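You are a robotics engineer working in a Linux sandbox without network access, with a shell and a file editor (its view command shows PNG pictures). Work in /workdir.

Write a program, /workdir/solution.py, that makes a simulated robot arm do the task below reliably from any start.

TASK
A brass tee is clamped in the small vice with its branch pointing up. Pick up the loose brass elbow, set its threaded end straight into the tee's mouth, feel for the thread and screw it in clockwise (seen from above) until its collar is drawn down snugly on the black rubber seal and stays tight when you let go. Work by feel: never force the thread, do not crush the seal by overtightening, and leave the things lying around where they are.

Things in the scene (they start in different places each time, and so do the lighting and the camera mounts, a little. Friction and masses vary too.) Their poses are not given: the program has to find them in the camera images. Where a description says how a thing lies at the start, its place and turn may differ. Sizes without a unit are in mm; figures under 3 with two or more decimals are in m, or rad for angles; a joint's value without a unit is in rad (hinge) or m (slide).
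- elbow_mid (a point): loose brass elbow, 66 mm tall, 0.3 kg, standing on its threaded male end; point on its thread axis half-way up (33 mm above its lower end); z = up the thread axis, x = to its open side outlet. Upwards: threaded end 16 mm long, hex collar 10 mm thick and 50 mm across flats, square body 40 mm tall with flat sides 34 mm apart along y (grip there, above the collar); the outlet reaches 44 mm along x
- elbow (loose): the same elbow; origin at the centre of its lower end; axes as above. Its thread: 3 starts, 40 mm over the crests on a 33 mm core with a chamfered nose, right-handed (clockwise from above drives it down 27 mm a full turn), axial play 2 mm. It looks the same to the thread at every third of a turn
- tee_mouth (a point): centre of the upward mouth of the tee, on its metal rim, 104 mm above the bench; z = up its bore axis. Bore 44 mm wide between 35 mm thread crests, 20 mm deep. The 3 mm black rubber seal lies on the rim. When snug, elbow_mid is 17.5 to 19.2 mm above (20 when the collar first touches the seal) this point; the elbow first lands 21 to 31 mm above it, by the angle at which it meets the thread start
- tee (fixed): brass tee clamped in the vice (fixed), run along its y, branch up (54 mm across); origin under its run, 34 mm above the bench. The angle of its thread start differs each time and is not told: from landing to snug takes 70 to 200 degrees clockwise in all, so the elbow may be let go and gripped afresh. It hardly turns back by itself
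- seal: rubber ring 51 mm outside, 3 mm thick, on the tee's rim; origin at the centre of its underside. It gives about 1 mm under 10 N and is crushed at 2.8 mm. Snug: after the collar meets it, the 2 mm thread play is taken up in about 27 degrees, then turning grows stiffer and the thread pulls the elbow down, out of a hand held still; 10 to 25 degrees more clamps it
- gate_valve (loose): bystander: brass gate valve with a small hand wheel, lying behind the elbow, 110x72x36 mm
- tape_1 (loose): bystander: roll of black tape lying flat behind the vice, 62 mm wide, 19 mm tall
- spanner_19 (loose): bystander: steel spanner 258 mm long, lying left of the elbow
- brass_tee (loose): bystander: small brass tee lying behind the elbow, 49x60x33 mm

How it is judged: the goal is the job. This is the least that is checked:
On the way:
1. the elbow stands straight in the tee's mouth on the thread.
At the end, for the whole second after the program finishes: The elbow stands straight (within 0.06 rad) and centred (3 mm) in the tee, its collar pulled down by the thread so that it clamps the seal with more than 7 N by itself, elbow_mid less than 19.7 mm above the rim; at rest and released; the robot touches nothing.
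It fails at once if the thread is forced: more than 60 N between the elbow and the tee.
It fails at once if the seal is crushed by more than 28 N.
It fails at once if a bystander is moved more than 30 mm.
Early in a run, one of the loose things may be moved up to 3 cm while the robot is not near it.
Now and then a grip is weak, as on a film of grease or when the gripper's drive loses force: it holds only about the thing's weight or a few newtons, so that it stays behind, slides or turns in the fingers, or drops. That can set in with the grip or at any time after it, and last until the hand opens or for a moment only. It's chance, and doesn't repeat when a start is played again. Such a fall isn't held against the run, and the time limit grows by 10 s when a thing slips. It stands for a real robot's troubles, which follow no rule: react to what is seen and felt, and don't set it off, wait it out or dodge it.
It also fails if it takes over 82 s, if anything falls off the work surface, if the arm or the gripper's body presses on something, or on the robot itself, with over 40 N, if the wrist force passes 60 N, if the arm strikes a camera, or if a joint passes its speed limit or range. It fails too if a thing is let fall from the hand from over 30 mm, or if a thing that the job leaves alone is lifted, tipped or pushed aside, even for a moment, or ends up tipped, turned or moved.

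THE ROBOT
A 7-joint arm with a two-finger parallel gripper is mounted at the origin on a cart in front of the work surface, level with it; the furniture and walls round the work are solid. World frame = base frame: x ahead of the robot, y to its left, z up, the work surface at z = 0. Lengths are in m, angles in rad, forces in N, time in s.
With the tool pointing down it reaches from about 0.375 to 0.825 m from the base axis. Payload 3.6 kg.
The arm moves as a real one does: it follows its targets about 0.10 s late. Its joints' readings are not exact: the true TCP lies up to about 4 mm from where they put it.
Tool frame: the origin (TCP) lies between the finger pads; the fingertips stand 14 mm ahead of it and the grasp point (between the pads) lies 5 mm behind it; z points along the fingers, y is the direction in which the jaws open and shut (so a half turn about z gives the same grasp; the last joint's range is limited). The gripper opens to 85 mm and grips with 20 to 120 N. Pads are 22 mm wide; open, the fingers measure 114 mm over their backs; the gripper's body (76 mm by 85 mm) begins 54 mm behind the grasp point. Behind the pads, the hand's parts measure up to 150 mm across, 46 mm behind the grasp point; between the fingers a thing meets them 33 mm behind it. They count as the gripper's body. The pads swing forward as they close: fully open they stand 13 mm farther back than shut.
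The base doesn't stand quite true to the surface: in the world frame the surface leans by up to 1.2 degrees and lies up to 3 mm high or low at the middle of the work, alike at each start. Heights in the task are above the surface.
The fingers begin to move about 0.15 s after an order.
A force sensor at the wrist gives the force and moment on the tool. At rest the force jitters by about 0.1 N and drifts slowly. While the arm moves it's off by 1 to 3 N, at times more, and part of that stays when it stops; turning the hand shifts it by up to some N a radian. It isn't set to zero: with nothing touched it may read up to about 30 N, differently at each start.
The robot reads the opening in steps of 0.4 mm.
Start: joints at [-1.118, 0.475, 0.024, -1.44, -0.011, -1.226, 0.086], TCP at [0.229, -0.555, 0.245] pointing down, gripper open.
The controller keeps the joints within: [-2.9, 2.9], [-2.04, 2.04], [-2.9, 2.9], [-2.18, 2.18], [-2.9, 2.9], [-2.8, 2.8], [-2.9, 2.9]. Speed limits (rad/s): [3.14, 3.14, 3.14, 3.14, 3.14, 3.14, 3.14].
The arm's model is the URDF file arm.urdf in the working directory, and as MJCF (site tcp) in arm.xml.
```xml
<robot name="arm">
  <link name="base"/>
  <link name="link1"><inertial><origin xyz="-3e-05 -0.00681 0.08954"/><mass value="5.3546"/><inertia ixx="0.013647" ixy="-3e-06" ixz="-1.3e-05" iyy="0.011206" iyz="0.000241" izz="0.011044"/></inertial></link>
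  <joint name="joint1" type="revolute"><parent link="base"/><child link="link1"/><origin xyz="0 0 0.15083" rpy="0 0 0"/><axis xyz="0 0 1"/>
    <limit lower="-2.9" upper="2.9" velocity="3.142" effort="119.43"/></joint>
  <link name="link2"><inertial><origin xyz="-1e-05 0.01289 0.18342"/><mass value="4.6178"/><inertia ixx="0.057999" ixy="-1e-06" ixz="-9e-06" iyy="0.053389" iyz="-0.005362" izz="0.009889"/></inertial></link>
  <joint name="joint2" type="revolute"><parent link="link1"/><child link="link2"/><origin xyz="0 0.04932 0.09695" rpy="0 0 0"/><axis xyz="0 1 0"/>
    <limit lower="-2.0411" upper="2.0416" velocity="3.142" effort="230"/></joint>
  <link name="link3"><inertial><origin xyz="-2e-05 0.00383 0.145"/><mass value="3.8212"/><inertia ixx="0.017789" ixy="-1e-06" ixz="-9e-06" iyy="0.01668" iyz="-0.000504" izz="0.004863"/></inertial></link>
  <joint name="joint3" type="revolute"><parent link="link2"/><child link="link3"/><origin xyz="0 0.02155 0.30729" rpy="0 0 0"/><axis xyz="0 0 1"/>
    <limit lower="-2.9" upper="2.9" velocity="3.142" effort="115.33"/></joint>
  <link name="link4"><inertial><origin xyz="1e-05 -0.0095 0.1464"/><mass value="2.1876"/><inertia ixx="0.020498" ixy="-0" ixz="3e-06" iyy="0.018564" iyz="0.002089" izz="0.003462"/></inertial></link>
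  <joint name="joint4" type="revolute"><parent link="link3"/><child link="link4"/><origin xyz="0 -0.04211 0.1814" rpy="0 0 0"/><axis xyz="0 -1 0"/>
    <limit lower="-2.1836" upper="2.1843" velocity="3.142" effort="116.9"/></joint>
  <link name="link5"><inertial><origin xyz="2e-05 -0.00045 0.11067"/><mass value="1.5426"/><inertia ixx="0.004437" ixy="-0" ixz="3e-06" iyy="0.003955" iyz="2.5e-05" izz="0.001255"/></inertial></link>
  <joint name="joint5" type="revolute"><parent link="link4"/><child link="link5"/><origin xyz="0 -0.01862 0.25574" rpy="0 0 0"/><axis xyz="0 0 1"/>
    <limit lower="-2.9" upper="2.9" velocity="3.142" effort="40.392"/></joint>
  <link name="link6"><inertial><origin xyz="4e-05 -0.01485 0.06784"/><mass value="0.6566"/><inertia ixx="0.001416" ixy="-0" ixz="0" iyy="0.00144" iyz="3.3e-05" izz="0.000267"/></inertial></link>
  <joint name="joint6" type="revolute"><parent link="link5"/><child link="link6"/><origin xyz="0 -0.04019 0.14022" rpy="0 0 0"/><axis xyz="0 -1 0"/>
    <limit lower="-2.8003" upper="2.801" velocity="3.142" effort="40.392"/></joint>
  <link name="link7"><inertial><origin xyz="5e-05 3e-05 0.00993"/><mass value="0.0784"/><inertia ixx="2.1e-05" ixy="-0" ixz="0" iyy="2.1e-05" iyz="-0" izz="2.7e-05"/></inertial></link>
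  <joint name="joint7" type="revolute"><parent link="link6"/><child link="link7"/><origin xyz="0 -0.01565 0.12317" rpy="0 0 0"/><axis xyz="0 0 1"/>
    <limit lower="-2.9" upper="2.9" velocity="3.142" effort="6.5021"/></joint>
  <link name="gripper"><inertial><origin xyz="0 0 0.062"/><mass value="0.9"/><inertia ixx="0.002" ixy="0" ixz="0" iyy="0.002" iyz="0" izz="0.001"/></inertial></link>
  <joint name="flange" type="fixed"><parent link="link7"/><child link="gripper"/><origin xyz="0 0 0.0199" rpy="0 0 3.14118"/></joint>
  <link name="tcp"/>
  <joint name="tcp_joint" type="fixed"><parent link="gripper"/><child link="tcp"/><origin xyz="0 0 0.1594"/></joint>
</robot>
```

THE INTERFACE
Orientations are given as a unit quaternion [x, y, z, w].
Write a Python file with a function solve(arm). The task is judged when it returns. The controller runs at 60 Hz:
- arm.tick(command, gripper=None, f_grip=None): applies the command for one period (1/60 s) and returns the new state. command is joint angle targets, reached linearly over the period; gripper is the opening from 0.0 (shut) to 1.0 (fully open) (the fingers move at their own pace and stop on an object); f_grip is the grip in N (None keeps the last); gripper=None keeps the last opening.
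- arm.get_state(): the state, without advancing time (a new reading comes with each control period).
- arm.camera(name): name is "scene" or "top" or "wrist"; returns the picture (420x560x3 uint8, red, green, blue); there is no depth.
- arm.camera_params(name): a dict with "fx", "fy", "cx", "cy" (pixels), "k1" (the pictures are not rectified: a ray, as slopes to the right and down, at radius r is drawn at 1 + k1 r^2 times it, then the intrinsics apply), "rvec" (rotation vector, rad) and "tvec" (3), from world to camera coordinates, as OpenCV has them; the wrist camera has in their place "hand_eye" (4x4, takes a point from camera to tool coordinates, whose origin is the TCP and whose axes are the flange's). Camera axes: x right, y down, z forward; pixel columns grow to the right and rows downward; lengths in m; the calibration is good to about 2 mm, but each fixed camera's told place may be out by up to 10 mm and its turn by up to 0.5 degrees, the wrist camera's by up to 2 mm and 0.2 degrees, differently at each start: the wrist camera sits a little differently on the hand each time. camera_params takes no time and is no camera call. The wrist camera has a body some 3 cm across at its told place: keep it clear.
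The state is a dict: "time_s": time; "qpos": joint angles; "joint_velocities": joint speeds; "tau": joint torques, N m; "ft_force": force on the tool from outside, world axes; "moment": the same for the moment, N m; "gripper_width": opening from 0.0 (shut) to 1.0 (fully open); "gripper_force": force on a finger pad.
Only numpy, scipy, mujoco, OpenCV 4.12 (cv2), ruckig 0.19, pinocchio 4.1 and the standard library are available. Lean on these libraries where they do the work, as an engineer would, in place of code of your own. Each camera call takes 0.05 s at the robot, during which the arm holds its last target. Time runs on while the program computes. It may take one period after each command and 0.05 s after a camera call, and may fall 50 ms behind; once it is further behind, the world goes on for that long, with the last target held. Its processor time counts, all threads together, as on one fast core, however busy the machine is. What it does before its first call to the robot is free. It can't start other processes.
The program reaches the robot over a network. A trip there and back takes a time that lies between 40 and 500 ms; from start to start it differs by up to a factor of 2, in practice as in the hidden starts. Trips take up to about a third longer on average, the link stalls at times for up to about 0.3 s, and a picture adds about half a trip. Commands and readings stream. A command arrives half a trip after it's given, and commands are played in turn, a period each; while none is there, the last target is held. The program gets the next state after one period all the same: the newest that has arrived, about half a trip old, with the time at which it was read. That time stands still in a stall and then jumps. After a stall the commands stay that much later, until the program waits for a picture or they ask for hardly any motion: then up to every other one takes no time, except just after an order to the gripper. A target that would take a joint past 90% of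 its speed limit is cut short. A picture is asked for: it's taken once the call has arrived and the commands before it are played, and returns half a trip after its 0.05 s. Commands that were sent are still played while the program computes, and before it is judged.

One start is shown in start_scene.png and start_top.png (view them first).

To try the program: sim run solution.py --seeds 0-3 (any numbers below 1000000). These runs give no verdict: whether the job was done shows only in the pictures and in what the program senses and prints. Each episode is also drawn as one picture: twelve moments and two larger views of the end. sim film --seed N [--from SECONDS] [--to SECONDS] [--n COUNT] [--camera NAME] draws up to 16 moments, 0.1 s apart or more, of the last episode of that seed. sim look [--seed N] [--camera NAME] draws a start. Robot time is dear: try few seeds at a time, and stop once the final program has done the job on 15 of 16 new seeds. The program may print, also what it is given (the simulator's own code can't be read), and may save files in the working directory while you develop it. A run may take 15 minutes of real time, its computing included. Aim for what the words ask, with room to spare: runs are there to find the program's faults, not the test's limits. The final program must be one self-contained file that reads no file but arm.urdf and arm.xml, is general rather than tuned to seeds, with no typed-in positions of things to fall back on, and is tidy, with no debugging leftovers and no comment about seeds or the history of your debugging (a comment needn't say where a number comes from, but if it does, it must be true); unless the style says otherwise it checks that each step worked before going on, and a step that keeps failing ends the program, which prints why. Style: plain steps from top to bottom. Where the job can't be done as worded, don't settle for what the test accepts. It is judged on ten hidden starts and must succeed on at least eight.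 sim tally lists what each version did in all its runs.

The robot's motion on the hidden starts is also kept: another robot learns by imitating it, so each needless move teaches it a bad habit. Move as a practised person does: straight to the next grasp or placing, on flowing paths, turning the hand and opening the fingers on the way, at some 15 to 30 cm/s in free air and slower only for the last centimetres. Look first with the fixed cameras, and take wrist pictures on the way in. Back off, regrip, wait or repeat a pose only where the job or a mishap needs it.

```bash
cd /workdir; ls -la; cat arm.xml; sim --help; nproc
```

View /workdir/start_scene.png

View /workdir/start_top.png

```text
total 720
drwxr-xr-x  3 agent agent   4096 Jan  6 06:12 .
drwxr-xr-x 23 root  root    4096 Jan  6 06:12 ..
-rw-r--r--  1 agent agent   3479 Jan  1  1970 arm.urdf
-rw-r--r--  1 agent agent   2422 Jan  1  1970 arm.xml
drwxr-xr-x  2 agent agent   4096 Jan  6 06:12 pics
-rw-r--r--  1 agent agent 399565 Jan  1  1970 start_scene.png
-rw-r--r--  1 agent agent 313630 Jan  1  1970 start_top.png
<mujoco model="arm">
  <compiler angle="radian" eulerseq="XYZ"/>
  <worldbody>
    <body name="link1" pos="0 0 0.15083" euler="0 0 0">
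      <joint name="joint1" axis="0 0 1" range="-2.9 2.9" armature="0.695"/>
      <inertial pos="-3e-05 -0.00681 0.08954" mass="5.3546" fullinertia="0.013647 0.011206 0.011044 -3e-06 -1.3e-05 0.000241"/>
      <body name="link2" pos="0 0.04932 0.09695" euler="0 0 0">
        <joint name="joint2" axis="0 1 0" range="-2.0411 2.0416" armature="1.37"/>
        <inertial pos="-1e-05 0.01289 0.18342" mass="4.6178" fullinertia="0.057999 0.053389 0.009889 -1e-06 -9e-06 -0.005362"/>
        <body name="link3" pos="0 0.02155 0.30729" euler="0 0 0">
          <joint name="joint3" axis="0 0 1" range="-2.9 2.9" armature="0.344"/>
          <inertial pos="-2e-05 0.00383 0.145" mass="3.8212" fullinertia="0.017789 0.01668 0.004863 -1e-06 -9e-06 -0.000504"/>
          <body name="link4" pos="0 -0.04211 0.1814" euler="0 0 0">
            <joint name="joint4" axis="0 -1 0" range="-2.1836 2.1843" armature="0.401"/>
            <inertial pos="1e-05 -0.0095 0.1464" mass="2.1876" fullinertia="0.020498 0.018564 0.003462 -0 3e-06 0.002089"/>
            <body name="link5" pos="0 -0.01862 0.25574" euler="0 0 0">
              <joint name="joint5" axis="0 0 1" range="-2.9 2.9" armature="0.0459"/>
              <inertial pos="2e-05 -0.00045 0.11067" mass="1.5426" fullinertia="0.004437 0.003955 0.001255 -0 3e-06 2.5e-05"/>
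              <body name="link6" pos="0 -0.04019 0.14022" euler="0 0 0">
                <joint name="joint6" axis="0 -1 0" range="-2.8003 2.801" armature="0.0444"/>
                <inertial pos="4e-05 -0.01485 0.06784" mass="0.6566" fullinertia="0.001416 0.00144 0.000267 -0 0 3.3e-05"/>
                <body name="link7" pos="0 -0.01565 0.12317" euler="0 0 0">
                  <joint name="joint7" axis="0 0 1" range="-2.9 2.9" armature="0.00409"/>
                  <inertial pos="5e-05 3e-05 0.00993" mass="0.0784" fullinertia="2.1e-05 2.1e-05 2.7e-05 -0 0 -0"/>
                  <body name="gripper" pos="0 0 0.0199" euler="0 0 3.14118">
                    <inertial pos="0 0 0.062" mass="0.9" diaginertia="0.002 0.002 0.001"/>
                    <site name="tcp" pos="0 0 0.1594"/>
                  </body>
                </body>
              </body>
            </body>
          </body>
        </body>
      </body>
    </body>
  </worldbody>
</mujoco>usage: sim [-h] {run,look,film,tally} ...

positional arguments:
  {run,look,film,tally}

options:
  -h, --help            show this help message and exit
4
```

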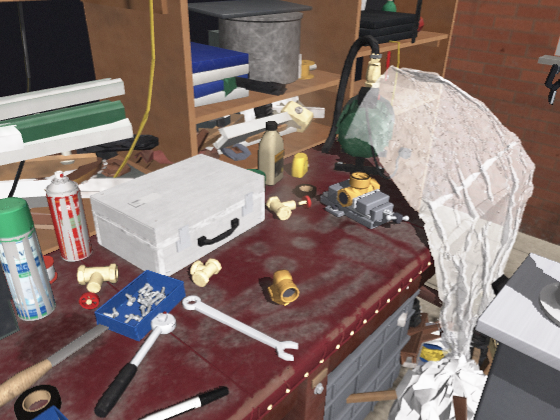

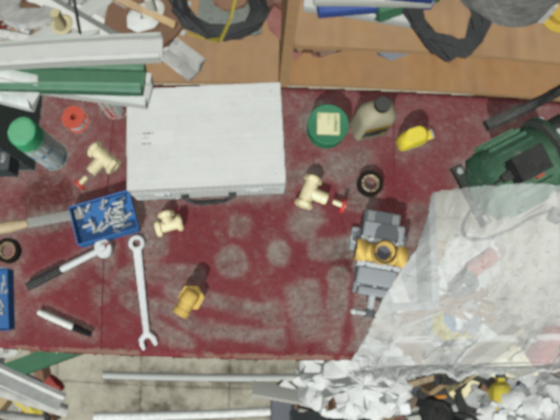

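```bash
cd /workdir; sim run --help; sim look --help; sim film --help; sim tally --help; ls pics; python -c "import sys;print(sys.version)"; python -c "import matplotlib"; pip list 2>/dev/null
```

```bash
cd /workdir; sim look --seed 1 --camera wrist; sim look --seed 1; ls pics
```

```text
usage: sim run [-h] [--seeds SEEDS] [--film] program

positional arguments:
  program

options:
  -h, --help     show this help message and exit
  --seeds SEEDS
  --film
usage: sim look [-h] [--seed SEED] [--camera CAMERA]

options:
  -h, --help       show this help message and exit
  --seed SEED
  --camera CAMERA
usage: sim film [-h] [--seed SEED] [--from START] [--to STOP] [--n N]
                [--camera CAMERA]

options:
  -h, --help       show this help message and exit
  --seed SEED
  --from START
  --to STOP
  --n N
  --camera CAMERA
usage: sim tally [-h] [program]

positional arguments:
  program

options:
  -h, --help  show this help message and exit
3.13.15 (main, Aug  5 2026, 12:25:43) [GCC 15.3.0]
Traceback (most recent call last):
  File "<string>", line 1, in <module>
    import matplotlib
ModuleNotFoundError: No module named 'matplotlib'
```

```text
picture: /workdir/pics/look_1.png
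picture: /workdir/pics/look_2.png
look_1.png
look_2.png
```

View /workdir/pics/look_1.png

View /workdir/pics/look_2.png

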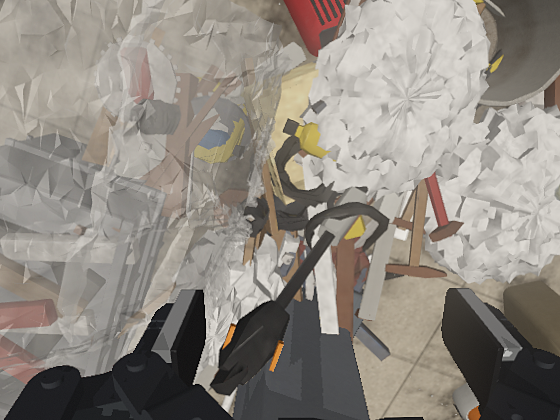

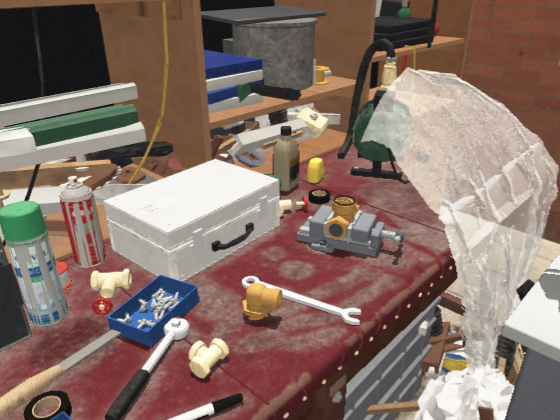

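```bash
cd /workdir; mkdir -p dev data; cat > dev/probe0.py <<'E'
import numpy as np, pickle, time, os
def solve(arm):
    d={}
    s=arm.get_state(); print(s)
    for c in ("top","scene","wrist"):
        d[c]=arm.camera(c); d[c+"_p"]=arm.camera_params(c); print(c,d[c+"_p"], arm.get_state()["time_s"])
    d["s"]=s
    q=np.array(s["qpos"])
    print([round(arm.tick(q)["time_s"],3) for i in range(20)])
    n=len([f for f in os.listdir("/workdir/data") if f.startswith("p0_")])
    pickle.dump(d,open(f"/workdir/data/p0_{int(time.time()*1000)}_{os.getpid()}.pkl","wb"))
E
sim run dev/probe0.py --seeds 0-3; ls data pics
```

```text
seed 0: ran (2.08 s)
  peaks (forces smoothed over 0.04 s; joint_speed as a share of its limit): {'wrist_N': 0.33, 'joint_speed': 0.01}
  printed:
    {'time_s': 0.0, 'qpos': array([-1.12205459,  0.47554974,  0.02653799, -1.44041796, -0.01142746,
           -1.22408746,  0.08426251]), 'joint_velocities': array([-0.00010749, -0.00101484, -0.0004897 ,  0.00025642,  0.00070548,
            0.00132405,  0.00036233]), 'tau': array([ 3.27129649e-02, -4.87464684e+01, -2.29587567e+00,  1.89430560e+01,
           -1.69414159e+00,  1.73618793e-02,  5.31429012e-03]), 'ft_force': array([  6.48890665,  12.62542383, -21.15739174]), 'moment': array([ 0.40881514, -0.01418594,  0.11560067]), 'gripper_force': 0.0, 'gripper_width': 1.0004683840749413}
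    top {'fx': 627.7885868127667, 'fy': 627.7885868127667, 'cx': 271.7131800184289, 'cy': 220.17589884770555, 'k1': -0.24001562162987347, 'rvec': array([ 2.15772347, -2.15641371,  0.15879355]), 'tvec': array([0.23653642, 0.62260332, 1.32307218])} 0.1167
    scene {'fx': 468.9985510380994, 'fy': 468.9985510380994, 'cx': 285.06086498425907, 'cy': 214.38640040983938, 'k1': -0.0034949916147782273, 'rvec': array([ 0.82407349, -2.25231721,  1.36826794]), 'tvec': array([0.57254486, 0.16710557, 0.87349712])} 0.25
    wrist {'fx': 413.2532607167262, 'fy': 413.2532607167262, 'cx': 286.24433134539566, 'cy': 211.242747846424, 'k1': -0.052349416315665365, 'hand_eye': array([[-3.23463361e-04, -9.53066136e-01, -3.02762010e-01,
             7.73230968e-02],
           [ 9.99999879e-01, -4.20645727e-04,  2.55778048e-04,
            -1.52812399e-02],
           [-3.71128941e-04, -3.02761891e-01,  9.53066157e-01,
            -1.29122263e-01],
           [ 0.00000000e+00,  0.00000000e+00,  0.00000000e+00,
             1.00000000e+00]])} 0.3917
    [0.408, 0.425, 0.442, 0.458, 0.475, 0.492, 0.508, 0.525, 0.542, 0.558, 0.575, 0.592, 0.608, 0.625, 0.642, 0.658, 0.675, 0.692, 0.708, 0.725]
seed 1: ran (1.99 s)
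  peaks (forces smoothed over 0.04 s; joint_speed as a share of its limit): {'wrist_N': 0.33, 'joint_speed': 0.01}
  printed:
    {'time_s': 0.0, 'qpos': array([-1.12205279,  0.4755514 ,  0.02653547, -1.44041975, -0.01142695,
           -1.22408268,  0.08425894]), 'joint_velocities': array([ 3.59859247e-05, -6.50469071e-04,  1.38220189e-03,  1.10521426e-03,
            8.28638912e-04,  5.79299743e-04,  6.43425350e-04]), 'tau': array([ 3.34835717e-02, -4.87407343e+01, -2.29311910e+00,  1.89498817e+01,
           -1.68903377e+00,  1.95641547e-02,  5.22451037e-03]), 'ft_force': array([  1.92261063, -11.9265667 ,  -5.45276197]), 'moment': array([ 0.03298146, -0.00581502,  0.0130791 ]), 'gripper_force': 0.0, 'gripper_width': 1.0004683840749413}
    top {'fx': 627.7885868127667, 'fy': 627.7885868127667, 'cx': 271.7131800184289, 'cy': 220.17589884770555, 'k1': -0.24001562162987347, 'rvec': array([ 2.15050954, -2.19041413,  0.13483798]), 'tvec': array([0.23525958, 0.5800586 , 1.33122952])} 0.0917
    scene {'fx': 468.9985510380994, 'fy': 468.9985510380994, 'cx': 285.06086498425907, 'cy': 214.38640040983938, 'k1': -0.0034949916147782273, 'rvec': array([ 0.88393476, -2.22571884,  1.36114413]), 'tvec': array([0.61896702, 0.18491546, 0.8570689 ])} 0.2
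    wrist {'fx': 413.2532607167262, 'fy': 413.2532607167262, 'cx': 286.24433134539566, 'cy': 211.242747846424, 'k1': -0.052349416315665365, 'hand_eye': array([[-3.23463361e-04, -9.53066136e-01, -3.02762010e-01,
             7.73230373e-02],
           [ 9.99999879e-01, -4.20645727e-04,  2.55778048e-04,
            -1.52802174e-02],
           [-3.71128941e-04, -3.02761891e-01,  9.53066157e-01,
            -1.29123041e-01],
           [ 0.00000000e+00,  0.00000000e+00,  0.00000000e+00,
             1.00000000e+00]])} 0.3167
    [0.333, 0.35, 0.367, 0.383, 0.4, 0.417, 0.433, 0.45, 0.467, 0.483, 0.5, 0.517, 0.533, 0.55, 0.567, 0.583, 0.6, 0.617, 0.633, 0.65]
seed 2: ran (1.99 s)
  peaks (forces smoothed over 0.04 s; joint_speed as a share of its limit): {'wrist_N': 0.33, 'joint_speed': 0.01}
  printed:
    {'time_s': 0.0, 'qpos': array([-1.12205035,  0.47555146,  0.02653663, -1.44041812, -0.01142892,
           -1.22408123,  0.08426015]), 'joint_velocities': array([ 1.48527715e-03, -2.59003323e-04,  9.10847378e-04, -4.58862233e-04,
            7.07519491e-04,  7.86732782e-05,  3.40137356e-04]), 'tau': array([ 3.26095206e-02, -4.87459975e+01, -2.30168909e+00,  1.89429934e+01,
           -1.69257068e+00,  1.77510408e-02, -8.87987360e-04]), 'ft_force': array([ -0.48378424,  -4.63488992, -18.12752938]), 'moment': array([ 0.11709559, -0.26764617,  0.0644094 ]), 'gripper_force': 0.0, 'gripper_width': 1.0004683840749413}
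    top {'fx': 627.7885868127667, 'fy': 627.7885868127667, 'cx': 271.7131800184289, 'cy': 220.17589884770555, 'k1': -0.24001562162987347, 'rvec': array([ 2.12232959, -2.18627547,  0.14868036]), 'tvec': array([0.24376456, 0.60118977, 1.35044266])} 0.0917
    scene {'fx': 468.9985510380994, 'fy': 468.9985510380994, 'cx': 285.06086498425907, 'cy': 214.38640040983938, 'k1': -0.0034949916147782273, 'rvec': array([ 0.87901949, -2.24133764,  1.36463009]), 'tvec': array([0.57856289, 0.18259531, 0.87267452])} 0.2
    wrist {'fx': 413.2532607167262, 'fy': 413.2532607167262, 'cx': 286.24433134539566, 'cy': 211.242747846424, 'k1': -0.052349416315665365, 'hand_eye': array([[-3.23463361e-04, -9.53066136e-01, -3.02762010e-01,
             7.73225846e-02],
           [ 9.99999879e-01, -4.20645727e-04,  2.55778048e-04,
            -1.52784474e-02],
           [-3.71128941e-04, -3.02761891e-01,  9.53066157e-01,
            -1.29124237e-01],
           [ 0.00000000e+00,  0.00000000e+00,  0.00000000e+00,
             1.00000000e+00]])} 0.3167
    [0.333, 0.35, 0.367, 0.383, 0.4, 0.417, 0.433, 0.45, 0.467, 0.483, 0.5, 0.517, 0.533, 0.55, 0.567, 0.583, 0.6, 0.617, 0.633, 0.65]
seed 3: ran (2.12 s)
  peaks (forces smoothed over 0.04 s; joint_speed as a share of its limit): {'wrist_N': 0.32, 'joint_speed': 0.01}
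  printed:
    {'time_s': 0.0, 'qpos': array([-1.12205211,  0.47555114,  0.02653482, -1.44041833, -0.01142452,
           -1.22408363,  0.08426072]), 'joint_velocities': array([ 9.73132011e-04, -6.53623075e-05,  1.29240891e-04, -2.30420346e-04,
            2.32173205e-04, -7.62428982e-04,  2.12188255e-04]), 'tau': array([ 3.84310720e-02, -4.87435489e+01, -2.29869541e+00,  1.89377568e+01,
           -1.69271976e+00,  2.10792251e-02,  6.42123032e-03]), 'ft_force': array([ 5.92594301, -0.08453384,  0.43483553]), 'moment': array([-0.00623784, -0.0783714 ,  0.04496052]), 'gripper_force': 0.0, 'gripper_width': 1.0004683840749413}
    top {'fx': 627.7885868127667, 'fy': 627.7885868127667, 'cx': 271.7131800184289, 'cy': 220.17589884770555, 'k1': -0.24001562162987347, 'rvec': array([ 2.15199446, -2.17749797,  0.13793102]), 'tvec': array([0.22804741, 0.59906507, 1.35260275])} 0.1167
    scene {'fx': 468.9985510380994, 'fy': 468.9985510380994, 'cx': 285.06086498425907, 'cy': 214.38640040983938, 'k1': -0.0034949916147782273, 'rvec': array([ 0.91244791, -2.22318056,  1.38309016]), 'tvec': array([0.5948687 , 0.21155343, 0.87075316])} 0.2667
    wrist {'fx': 413.2532607167262, 'fy': 413.2532607167262, 'cx': 286.24433134539566, 'cy': 211.242747846424, 'k1': -0.052349416315665365, 'hand_eye': array([[-3.23463361e-04, -9.53066136e-01, -3.02762010e-01,
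             7.73226268e-02],
           [ 9.99999879e-01, -4.20645727e-04,  2.55778048e-04,
            -1.52804034e-02],
           [-3.71128941e-04, -3.02761891e-01,  9.53066157e-01,
            -1.29122728e-01],
           [ 0.00000000e+00,  0.00000000e+00,  0.00000000e+00,
             1.00000000e+00]])} 0.4167
    [0.433, 0.45, 0.467, 0.483, 0.5, 0.517, 0.533, 0.55, 0.567, 0.583, 0.6, 0.617, 0.633, 0.65, 0.667, 0.683, 0.7, 0.717, 0.733, 0.75]
seed 0 drawn, picture: /workdir/pics/film_4_0.png
seed 1 drawn, picture: /workdir/pics/film_4_1.png
seed 2 drawn, picture: /workdir/pics/film_4_2.png
seed 3 drawn, picture: /workdir/pics/film_4_3.png
4 run
data:
p0_1799216000473_983.pkl
p0_1799216001228_986.pkl
p0_1799216001339_985.pkl
p0_1799216001348_982.pkl

pics:
film_4_0.png
film_4_1.png
film_4_2.png
film_4_3.png
look_1.png
look_2.png
```

View /workdir/pics/film_4_0.png

```bash
cd /workdir; for s in 4 5 6 7 8 9 10 11 12 13 14 15; do sim look --seed $s --camera top; sim look --seed $s --camera scene; done | tail -2; ls pics
cat > dev/m.py <<'E'
import cv2,numpy as np,glob,pickle
ims=[cv2.imread(f"pics/look_{i}.png") for i in range(3,27)]
t=[i[130:400,60:480] for i in ims[0::2]]
cv2.imwrite("dev/tops.png",np.vstack([np.hstack(t[i:i+4]) for i in (0,4,8)]))
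t=[i[130:400,100:520] for i in ims[1::2]]
cv2.imwrite("dev/scenes.png",np.vstack([np.hstack(t[i:i+4]) for i in (0,4,8)]))
for f in sorted(glob.glob("data/p0*")):
    d=pickle.load(open(f,"rb"))
    for c in("top","scene"):
        p=d[c+"_p"];R=cv2.Rodrigues(p["rvec"])[0];print(c,-R.T@p["tvec"],R[2])
E
python dev/m.py
```

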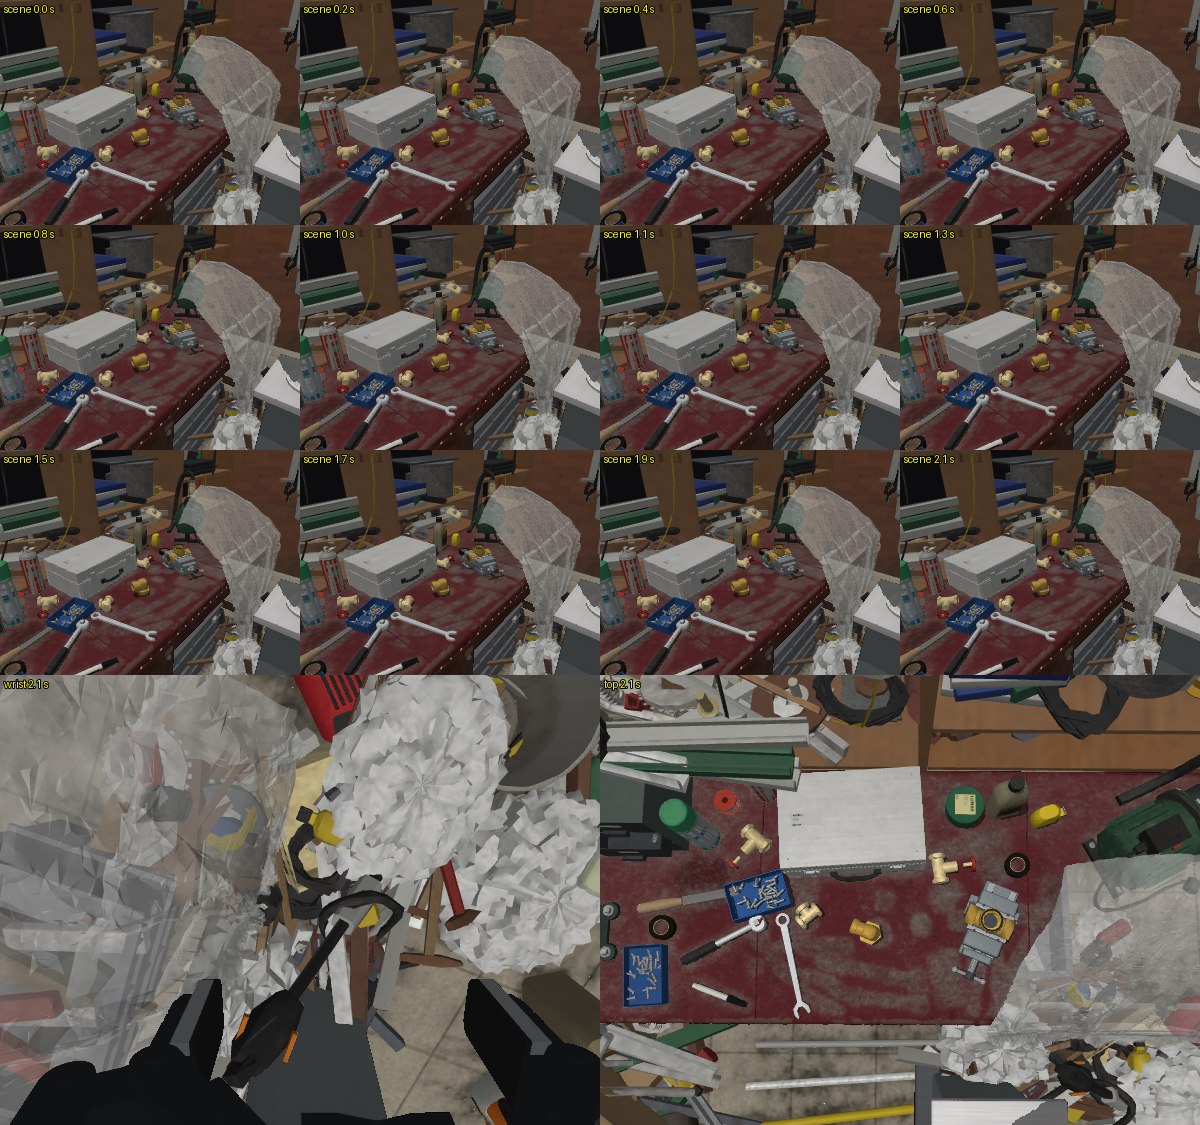

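```text
picture: /workdir/pics/look_25.png
picture: /workdir/pics/look_26.png
film_4_0.png
film_4_1.png
film_4_2.png
film_4_3.png
look_1.png
look_10.png
look_11.png
look_12.png
look_13.png
look_14.png
look_15.png
look_16.png
look_17.png
look_18.png
look_19.png
look_2.png
look_20.png
look_21.png
look_22.png
look_23.png
look_24.png
look_25.png
look_26.png
look_3.png
look_4.png
look_5.png
look_6.png
look_7.png
look_8.png
look_9.png
top [0.43376816 0.24394487 1.38431325] [ 0.11051104 -0.01423533 -0.99377294]
scene [-0.01480375  0.91853819  0.55493194] [ 0.61033684 -0.64788896 -0.4557728 ]
top [0.42354169 0.23485264 1.41774551] [ 0.13279289 -0.00649987 -0.99112249]
scene [-0.03865293  0.90196864  0.56088806] [ 0.59845951 -0.65500838 -0.4613136 ]
top [0.43832744 0.23461426 1.41182293] [ 0.11778938 -0.00983379 -0.99298991]
scene [-0.02779908  0.91459457  0.5653129 ] [ 0.60635443 -0.65435523 -0.45183353]
top [0.4389379  0.25320425 1.3918784 ] [ 0.13457363 -0.01194508 -0.9908316 ]
scene [-0.0327055   0.89899801  0.55629312] [ 0.58807552 -0.66871444 -0.45495954]
```

View /workdir/dev/tops.png

View /workdir/dev/scenes.png

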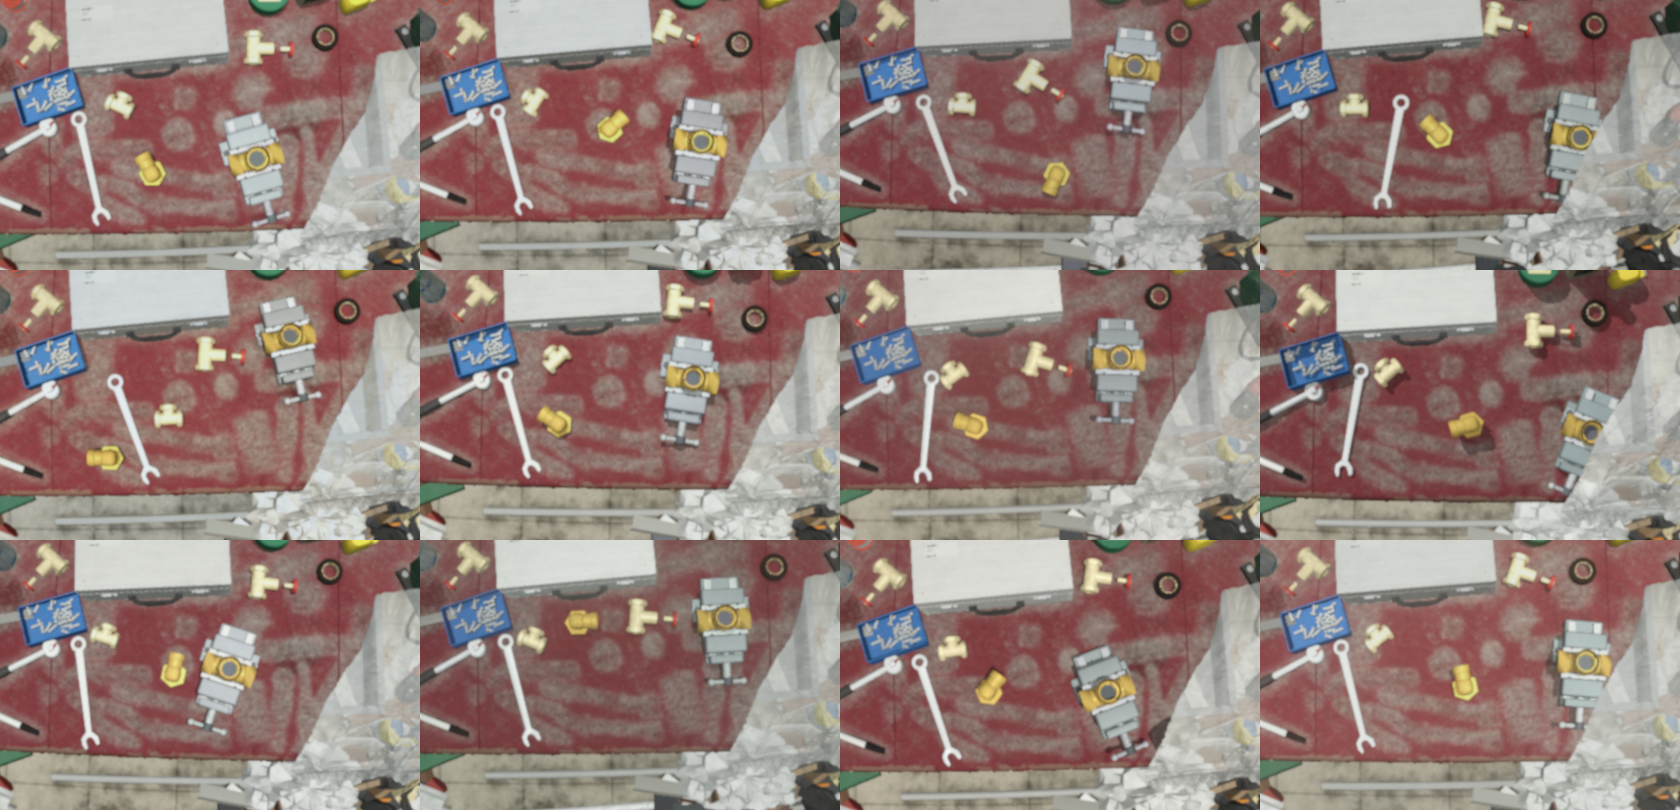

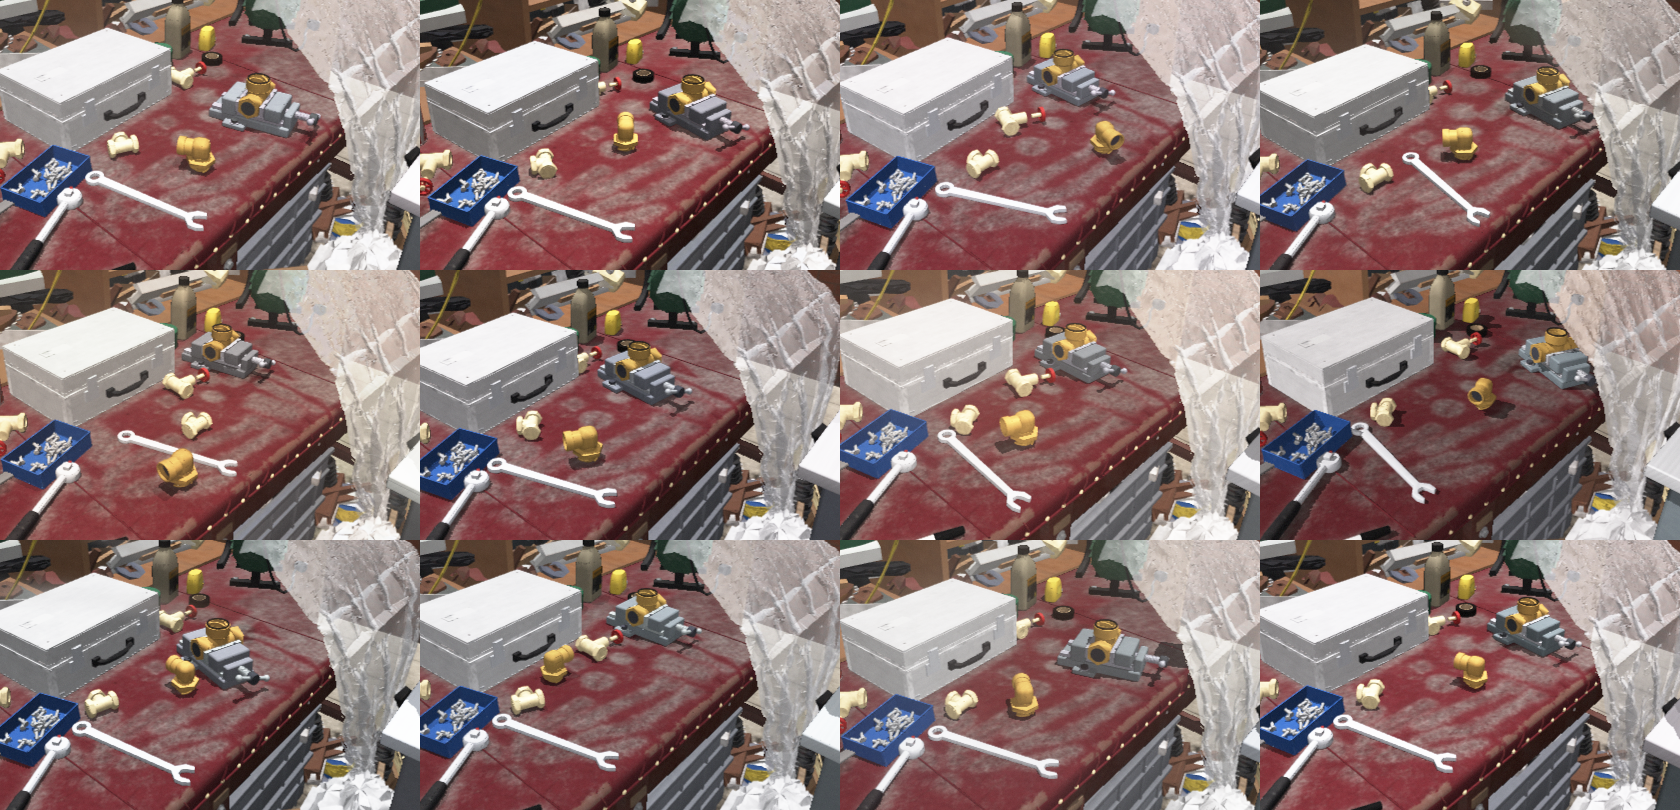

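```bash
cd /workdir; cat > dev/m.py <<'E'
import cv2,numpy as np,glob,pickle
fs=sorted(glob.glob("data/p0*"))
d=pickle.load(open(fs[0],"rb"))
for c in ("top","scene","wrist"):
    im=cv2.resize(d[c][...,::-1],None,fx=2.5,fy=2.5,interpolation=cv2.INTER_CUBIC)
    if c!="wrist":
        p=d[c+"_p"];K=np.array([[p["fx"],0,p["cx"]],[0,p["fy"],p["cy"]],[0,0,1]])
        for x in np.arange(0.2,0.81,0.1):
            for y in np.arange(-0.5,0.61,0.1):
                u=cv2.projectPoints(np.array([[x,y,0.]]),p["rvec"],p["tvec"],K,np.array([p["k1"],0,0,0]))[0].ravel()*2.5+0.75
                cv2.circle(im,tuple(int(a) for a in u),2,(0,255,0),-1);cv2.putText(im,f"{x:.1f},{y:.1f}",tuple(int(a) for a in u),0,0.35,(0,255,0))
    cv2.imwrite(f"dev/{c}.png",im)
E
python dev/m.py
```

View /workdir/dev/top.png

View /workdir/dev/scene.png

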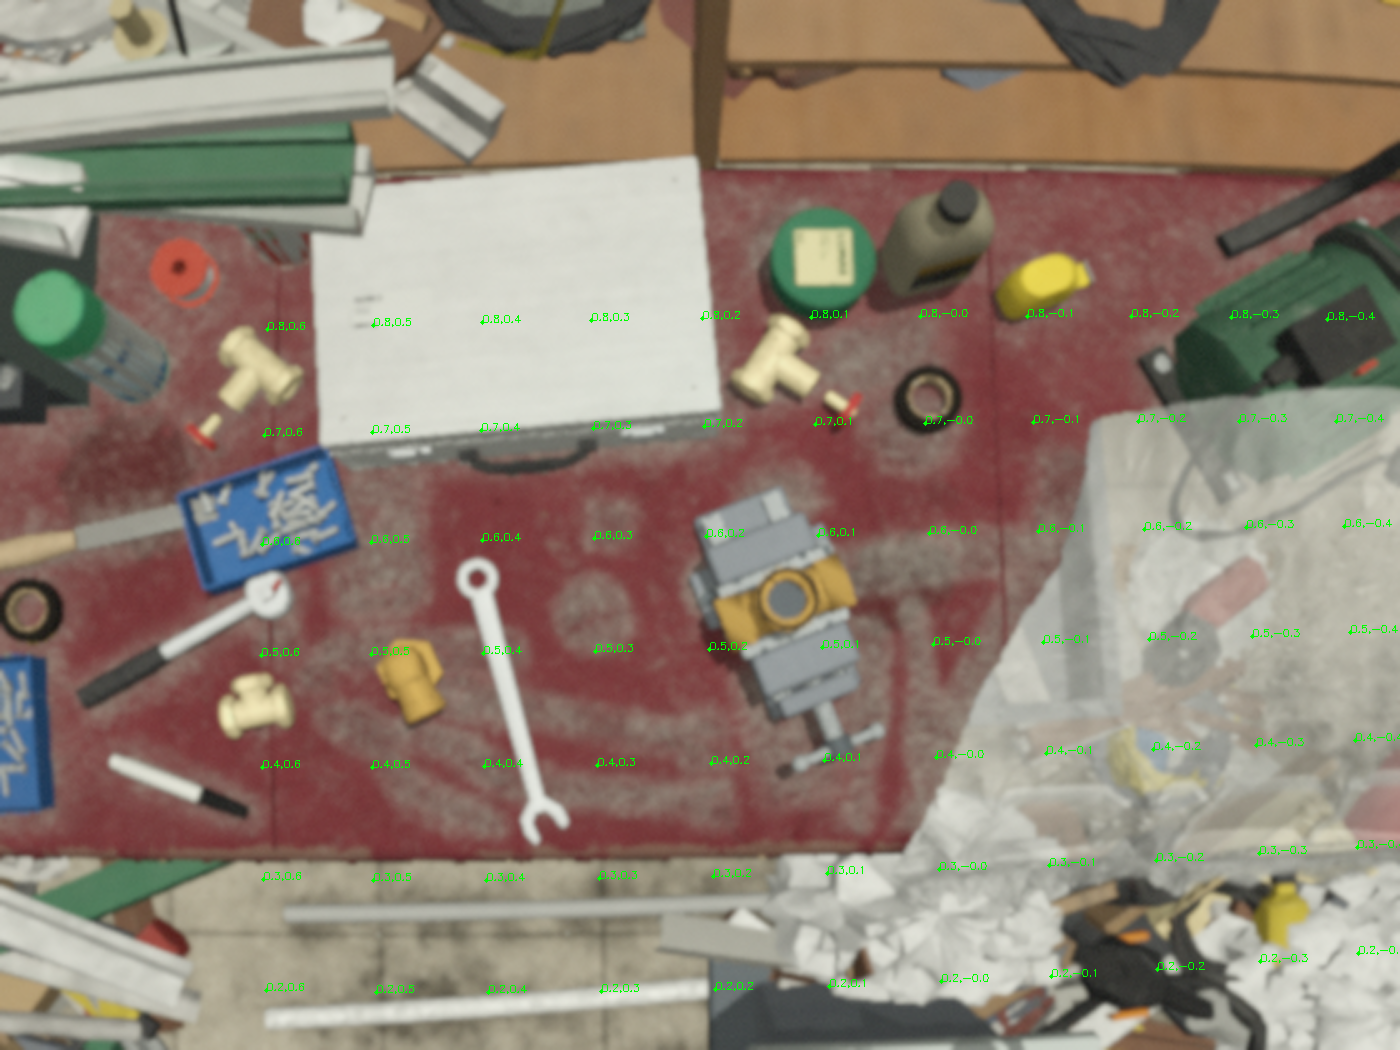

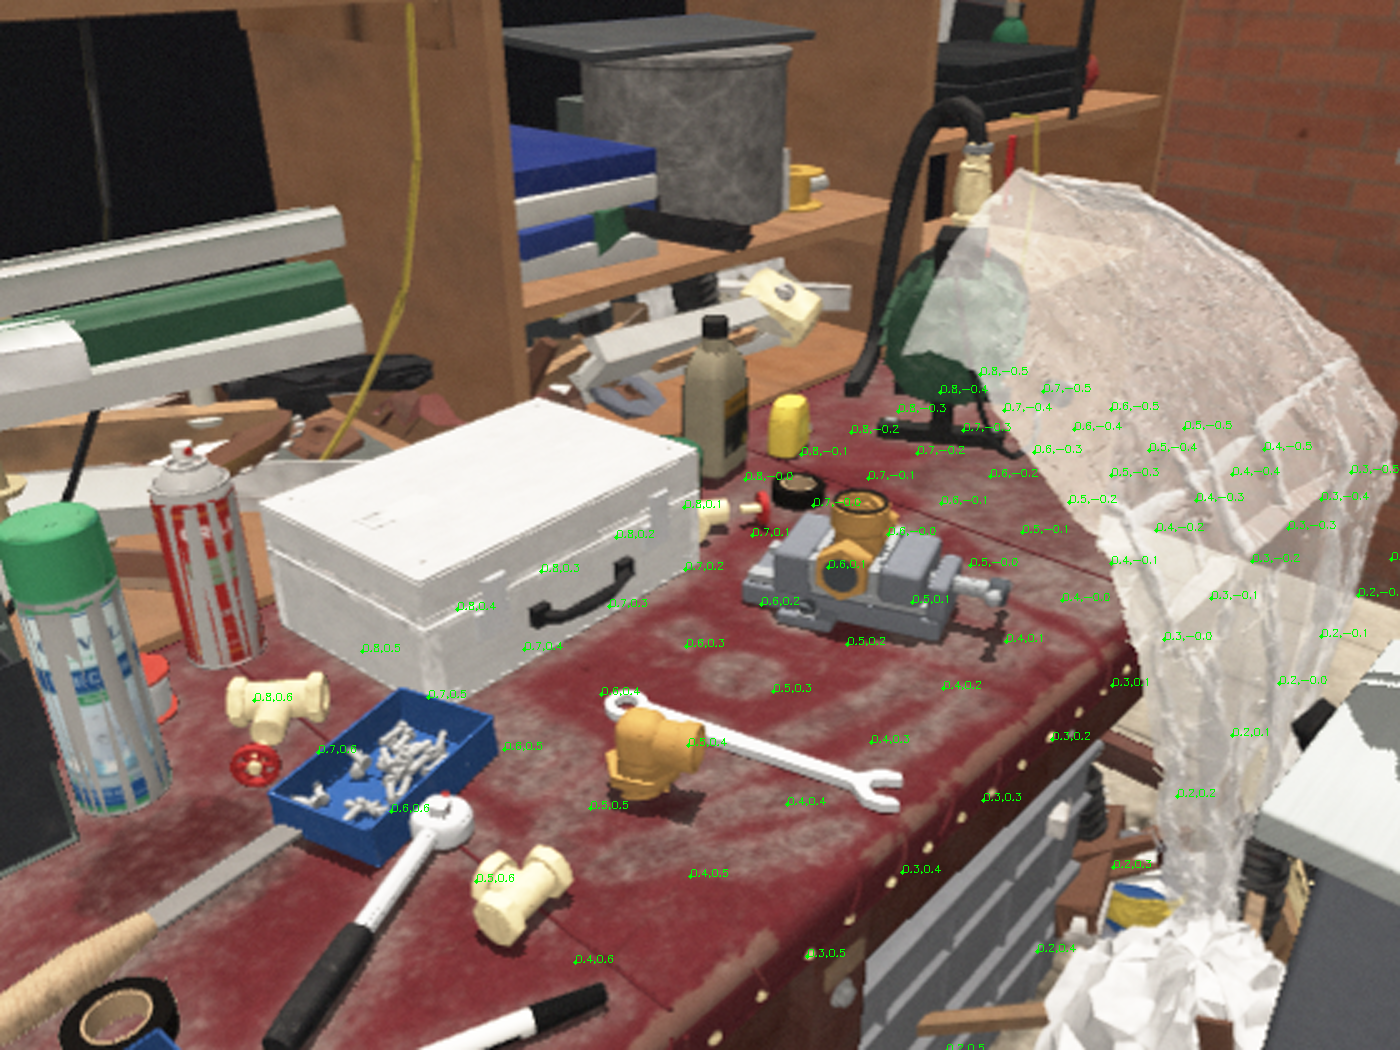

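```bash
cd /workdir; cat > dev/m2.py <<'E'
import cv2,numpy as np,glob,pickle
fs=sorted(glob.glob("data/p0*"))
d=pickle.load(open(fs[0],"rb"))
def ray(c,u):
    p=d[c+"_p"];K=np.array([[p["fx"],0,p["cx"]],[0,p["fy"],p["cy"]],[0,0,1]])
    n=cv2.undistortPoints(np.array([[u]],float)/2.5,K,np.array([p["k1"],0,0,0])).ravel()
    R=cv2.Rodrigues(p["rvec"])[0];v=R.T@np.r_[n,1];return -R.T@p["tvec"],v/np.linalg.norm(v)
def tri(a,b):
    o1,v1=ray("top",a);o2,v2=ray("scene",b)
    t=np.linalg.lstsq(np.c_[v1,-v2],o2-o1,rcond=None)[0];print(a,b,o1+t[0]*v1,np.linalg.norm(o1+t[0]*v1-o2-t[1]*v2))
for a in [(1095,420),(1065,560),(905,850),(1390,385)]:
  for b in [(1020,172),(905,355),(1100,520),(1140,188)]: tri(a,b)
tri((787,597),(860,503)); tri((720,410),(698,450))
for b in [(1020,172),(1140,188),(1260,260),(1350,350),(1395,420)]:
    o,v=ray("scene",b);print(b,[np.round(o+v*(y-o[1])/v[1],2) for y in(0,-.1,-.2,-.3,-.4,-.5)])
import mujoco
m=mujoco.MjModel.from_xml_path("arm.xml");D=mujoco.MjData(m);D.qpos[:]=d["s"]["qpos"];mujoco.mj_forward(m,D);print(D.site_xpos,D.site_xmat.reshape(3,3),D.xpos)
E
python dev/m2.py
```

```text
(1095, 420) (1020, 172) [ 0.63133358 -0.05383504  0.36183688] 0.09302838311998404
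(1095, 420) (905, 355) [ 0.67239986 -0.11573209  0.14930318] 7.101468329069484e-06
(1095, 420) (1100, 520) [ 0.70438676 -0.16394425 -0.01624123] 0.23871937833270634
(1095, 420) (1140, 188) [ 0.63048349 -0.05255376  0.36623639] 0.2005691037757755
(1065, 560) (1020, 172) [ 0.53568324 -0.02570644  0.36996615] 0.023032778861839867
(1065, 560) (905, 355) [ 0.55397926 -0.07411483  0.18786834] 0.07579862636343115
(1065, 560) (1100, 520) [ 0.57278423 -0.12386982  0.00070503] 0.1325019171669509
(1065, 560) (1140, 188) [ 0.53651281 -0.02790132  0.36170965] 0.12405185589620583
(905, 850) (1020, 172) [0.35286954 0.09421316 0.41573813] 0.07953347816000819
(905, 850) (905, 355) [0.34242533 0.07488243 0.2906927 ] 0.1717098553965854
(905, 850) (1100, 520) [0.32862939 0.04934812 0.12551794] 0.024651253207286127
(905, 850) (1140, 188) [0.3511906  0.09110568 0.39563663] 0.002262439167597491
(1390, 385) (1020, 172) [ 0.66573695 -0.29841149  0.31994785] 0.004370065995373074
(1390, 385) (905, 355) [ 0.71913432 -0.42325761  0.07493941] 0.13233465002976758
(1390, 385) (1100, 520) [ 0.7855414  -0.57852119 -0.2297628 ] 0.15022582572744794
(1390, 385) (1140, 188) [ 0.66807993 -0.30388951  0.30919732] 0.13347438493463393
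(787, 597) (860, 503) [0.5362136  0.13797936 0.10349431] 0.00247226127933893
(720, 410) (698, 450) [0.68835862 0.19049539 0.1267985 ] 0.0011427380273266142
(1020, 172) [array([0.5 , 0.  , 0.38]), array([ 0.55, -0.1 ,  0.36]), array([ 0.61, -0.2 ,  0.34]), array([ 0.66, -0.3 ,  0.32]), array([ 0.72, -0.4 ,  0.3 ]), array([ 0.77, -0.5 ,  0.28])]
(1140, 188) [array([0.39, 0.  , 0.38]), array([ 0.43, -0.1 ,  0.36]), array([ 0.48, -0.2 ,  0.34]), array([ 0.52, -0.3 ,  0.32]), array([ 0.56, -0.4 ,  0.3 ]), array([ 0.61, -0.5 ,  0.28])]
(1260, 260) [array([0.29, 0.  , 0.34]), array([ 0.32, -0.1 ,  0.32]), array([ 0.35, -0.2 ,  0.29]), array([ 0.39, -0.3 ,  0.27]), array([ 0.42, -0.4 ,  0.25]), array([ 0.45, -0.5 ,  0.22])]
(1350, 350) [array([0.21, 0.  , 0.29]), array([ 0.24, -0.1 ,  0.26]), array([ 0.26, -0.2 ,  0.23]), array([ 0.28, -0.3 ,  0.2 ]), array([ 0.31, -0.4 ,  0.17]), array([ 0.33, -0.5 ,  0.14])]
(1395, 420) [array([0.17, 0.  , 0.24]), array([ 0.19, -0.1 ,  0.21]), array([ 0.21, -0.2 ,  0.17]), array([ 0.23, -0.3 ,  0.14]), array([ 0.25, -0.4 ,  0.11]), array([ 0.27, -0.5 ,  0.07])]
[[ 0.22880596 -0.55541499  0.24504613]] [[ 3.82362209e-01 -9.24010310e-01  2.02200268e-03]
 [-9.24011162e-01 -3.82364486e-01 -8.79214909e-04]
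 [ 1.58554565e-03 -1.53217449e-03 -9.99997569e-01]] [[ 0.          0.          0.        ]
 [ 0.          0.          0.15083   ]
 [ 0.04443697  0.02139668  0.24778   ]
 [ 0.12488779 -0.09601146  0.52097323]
 [ 0.12342123 -0.18999631  0.68173364]
 [ 0.21727296 -0.41230584  0.59501583]
 [ 0.24210318 -0.54797501  0.54753721]
 [ 0.22844341 -0.55525735  0.42434569]
 [ 0.22848365 -0.55527485  0.40444574]]
```

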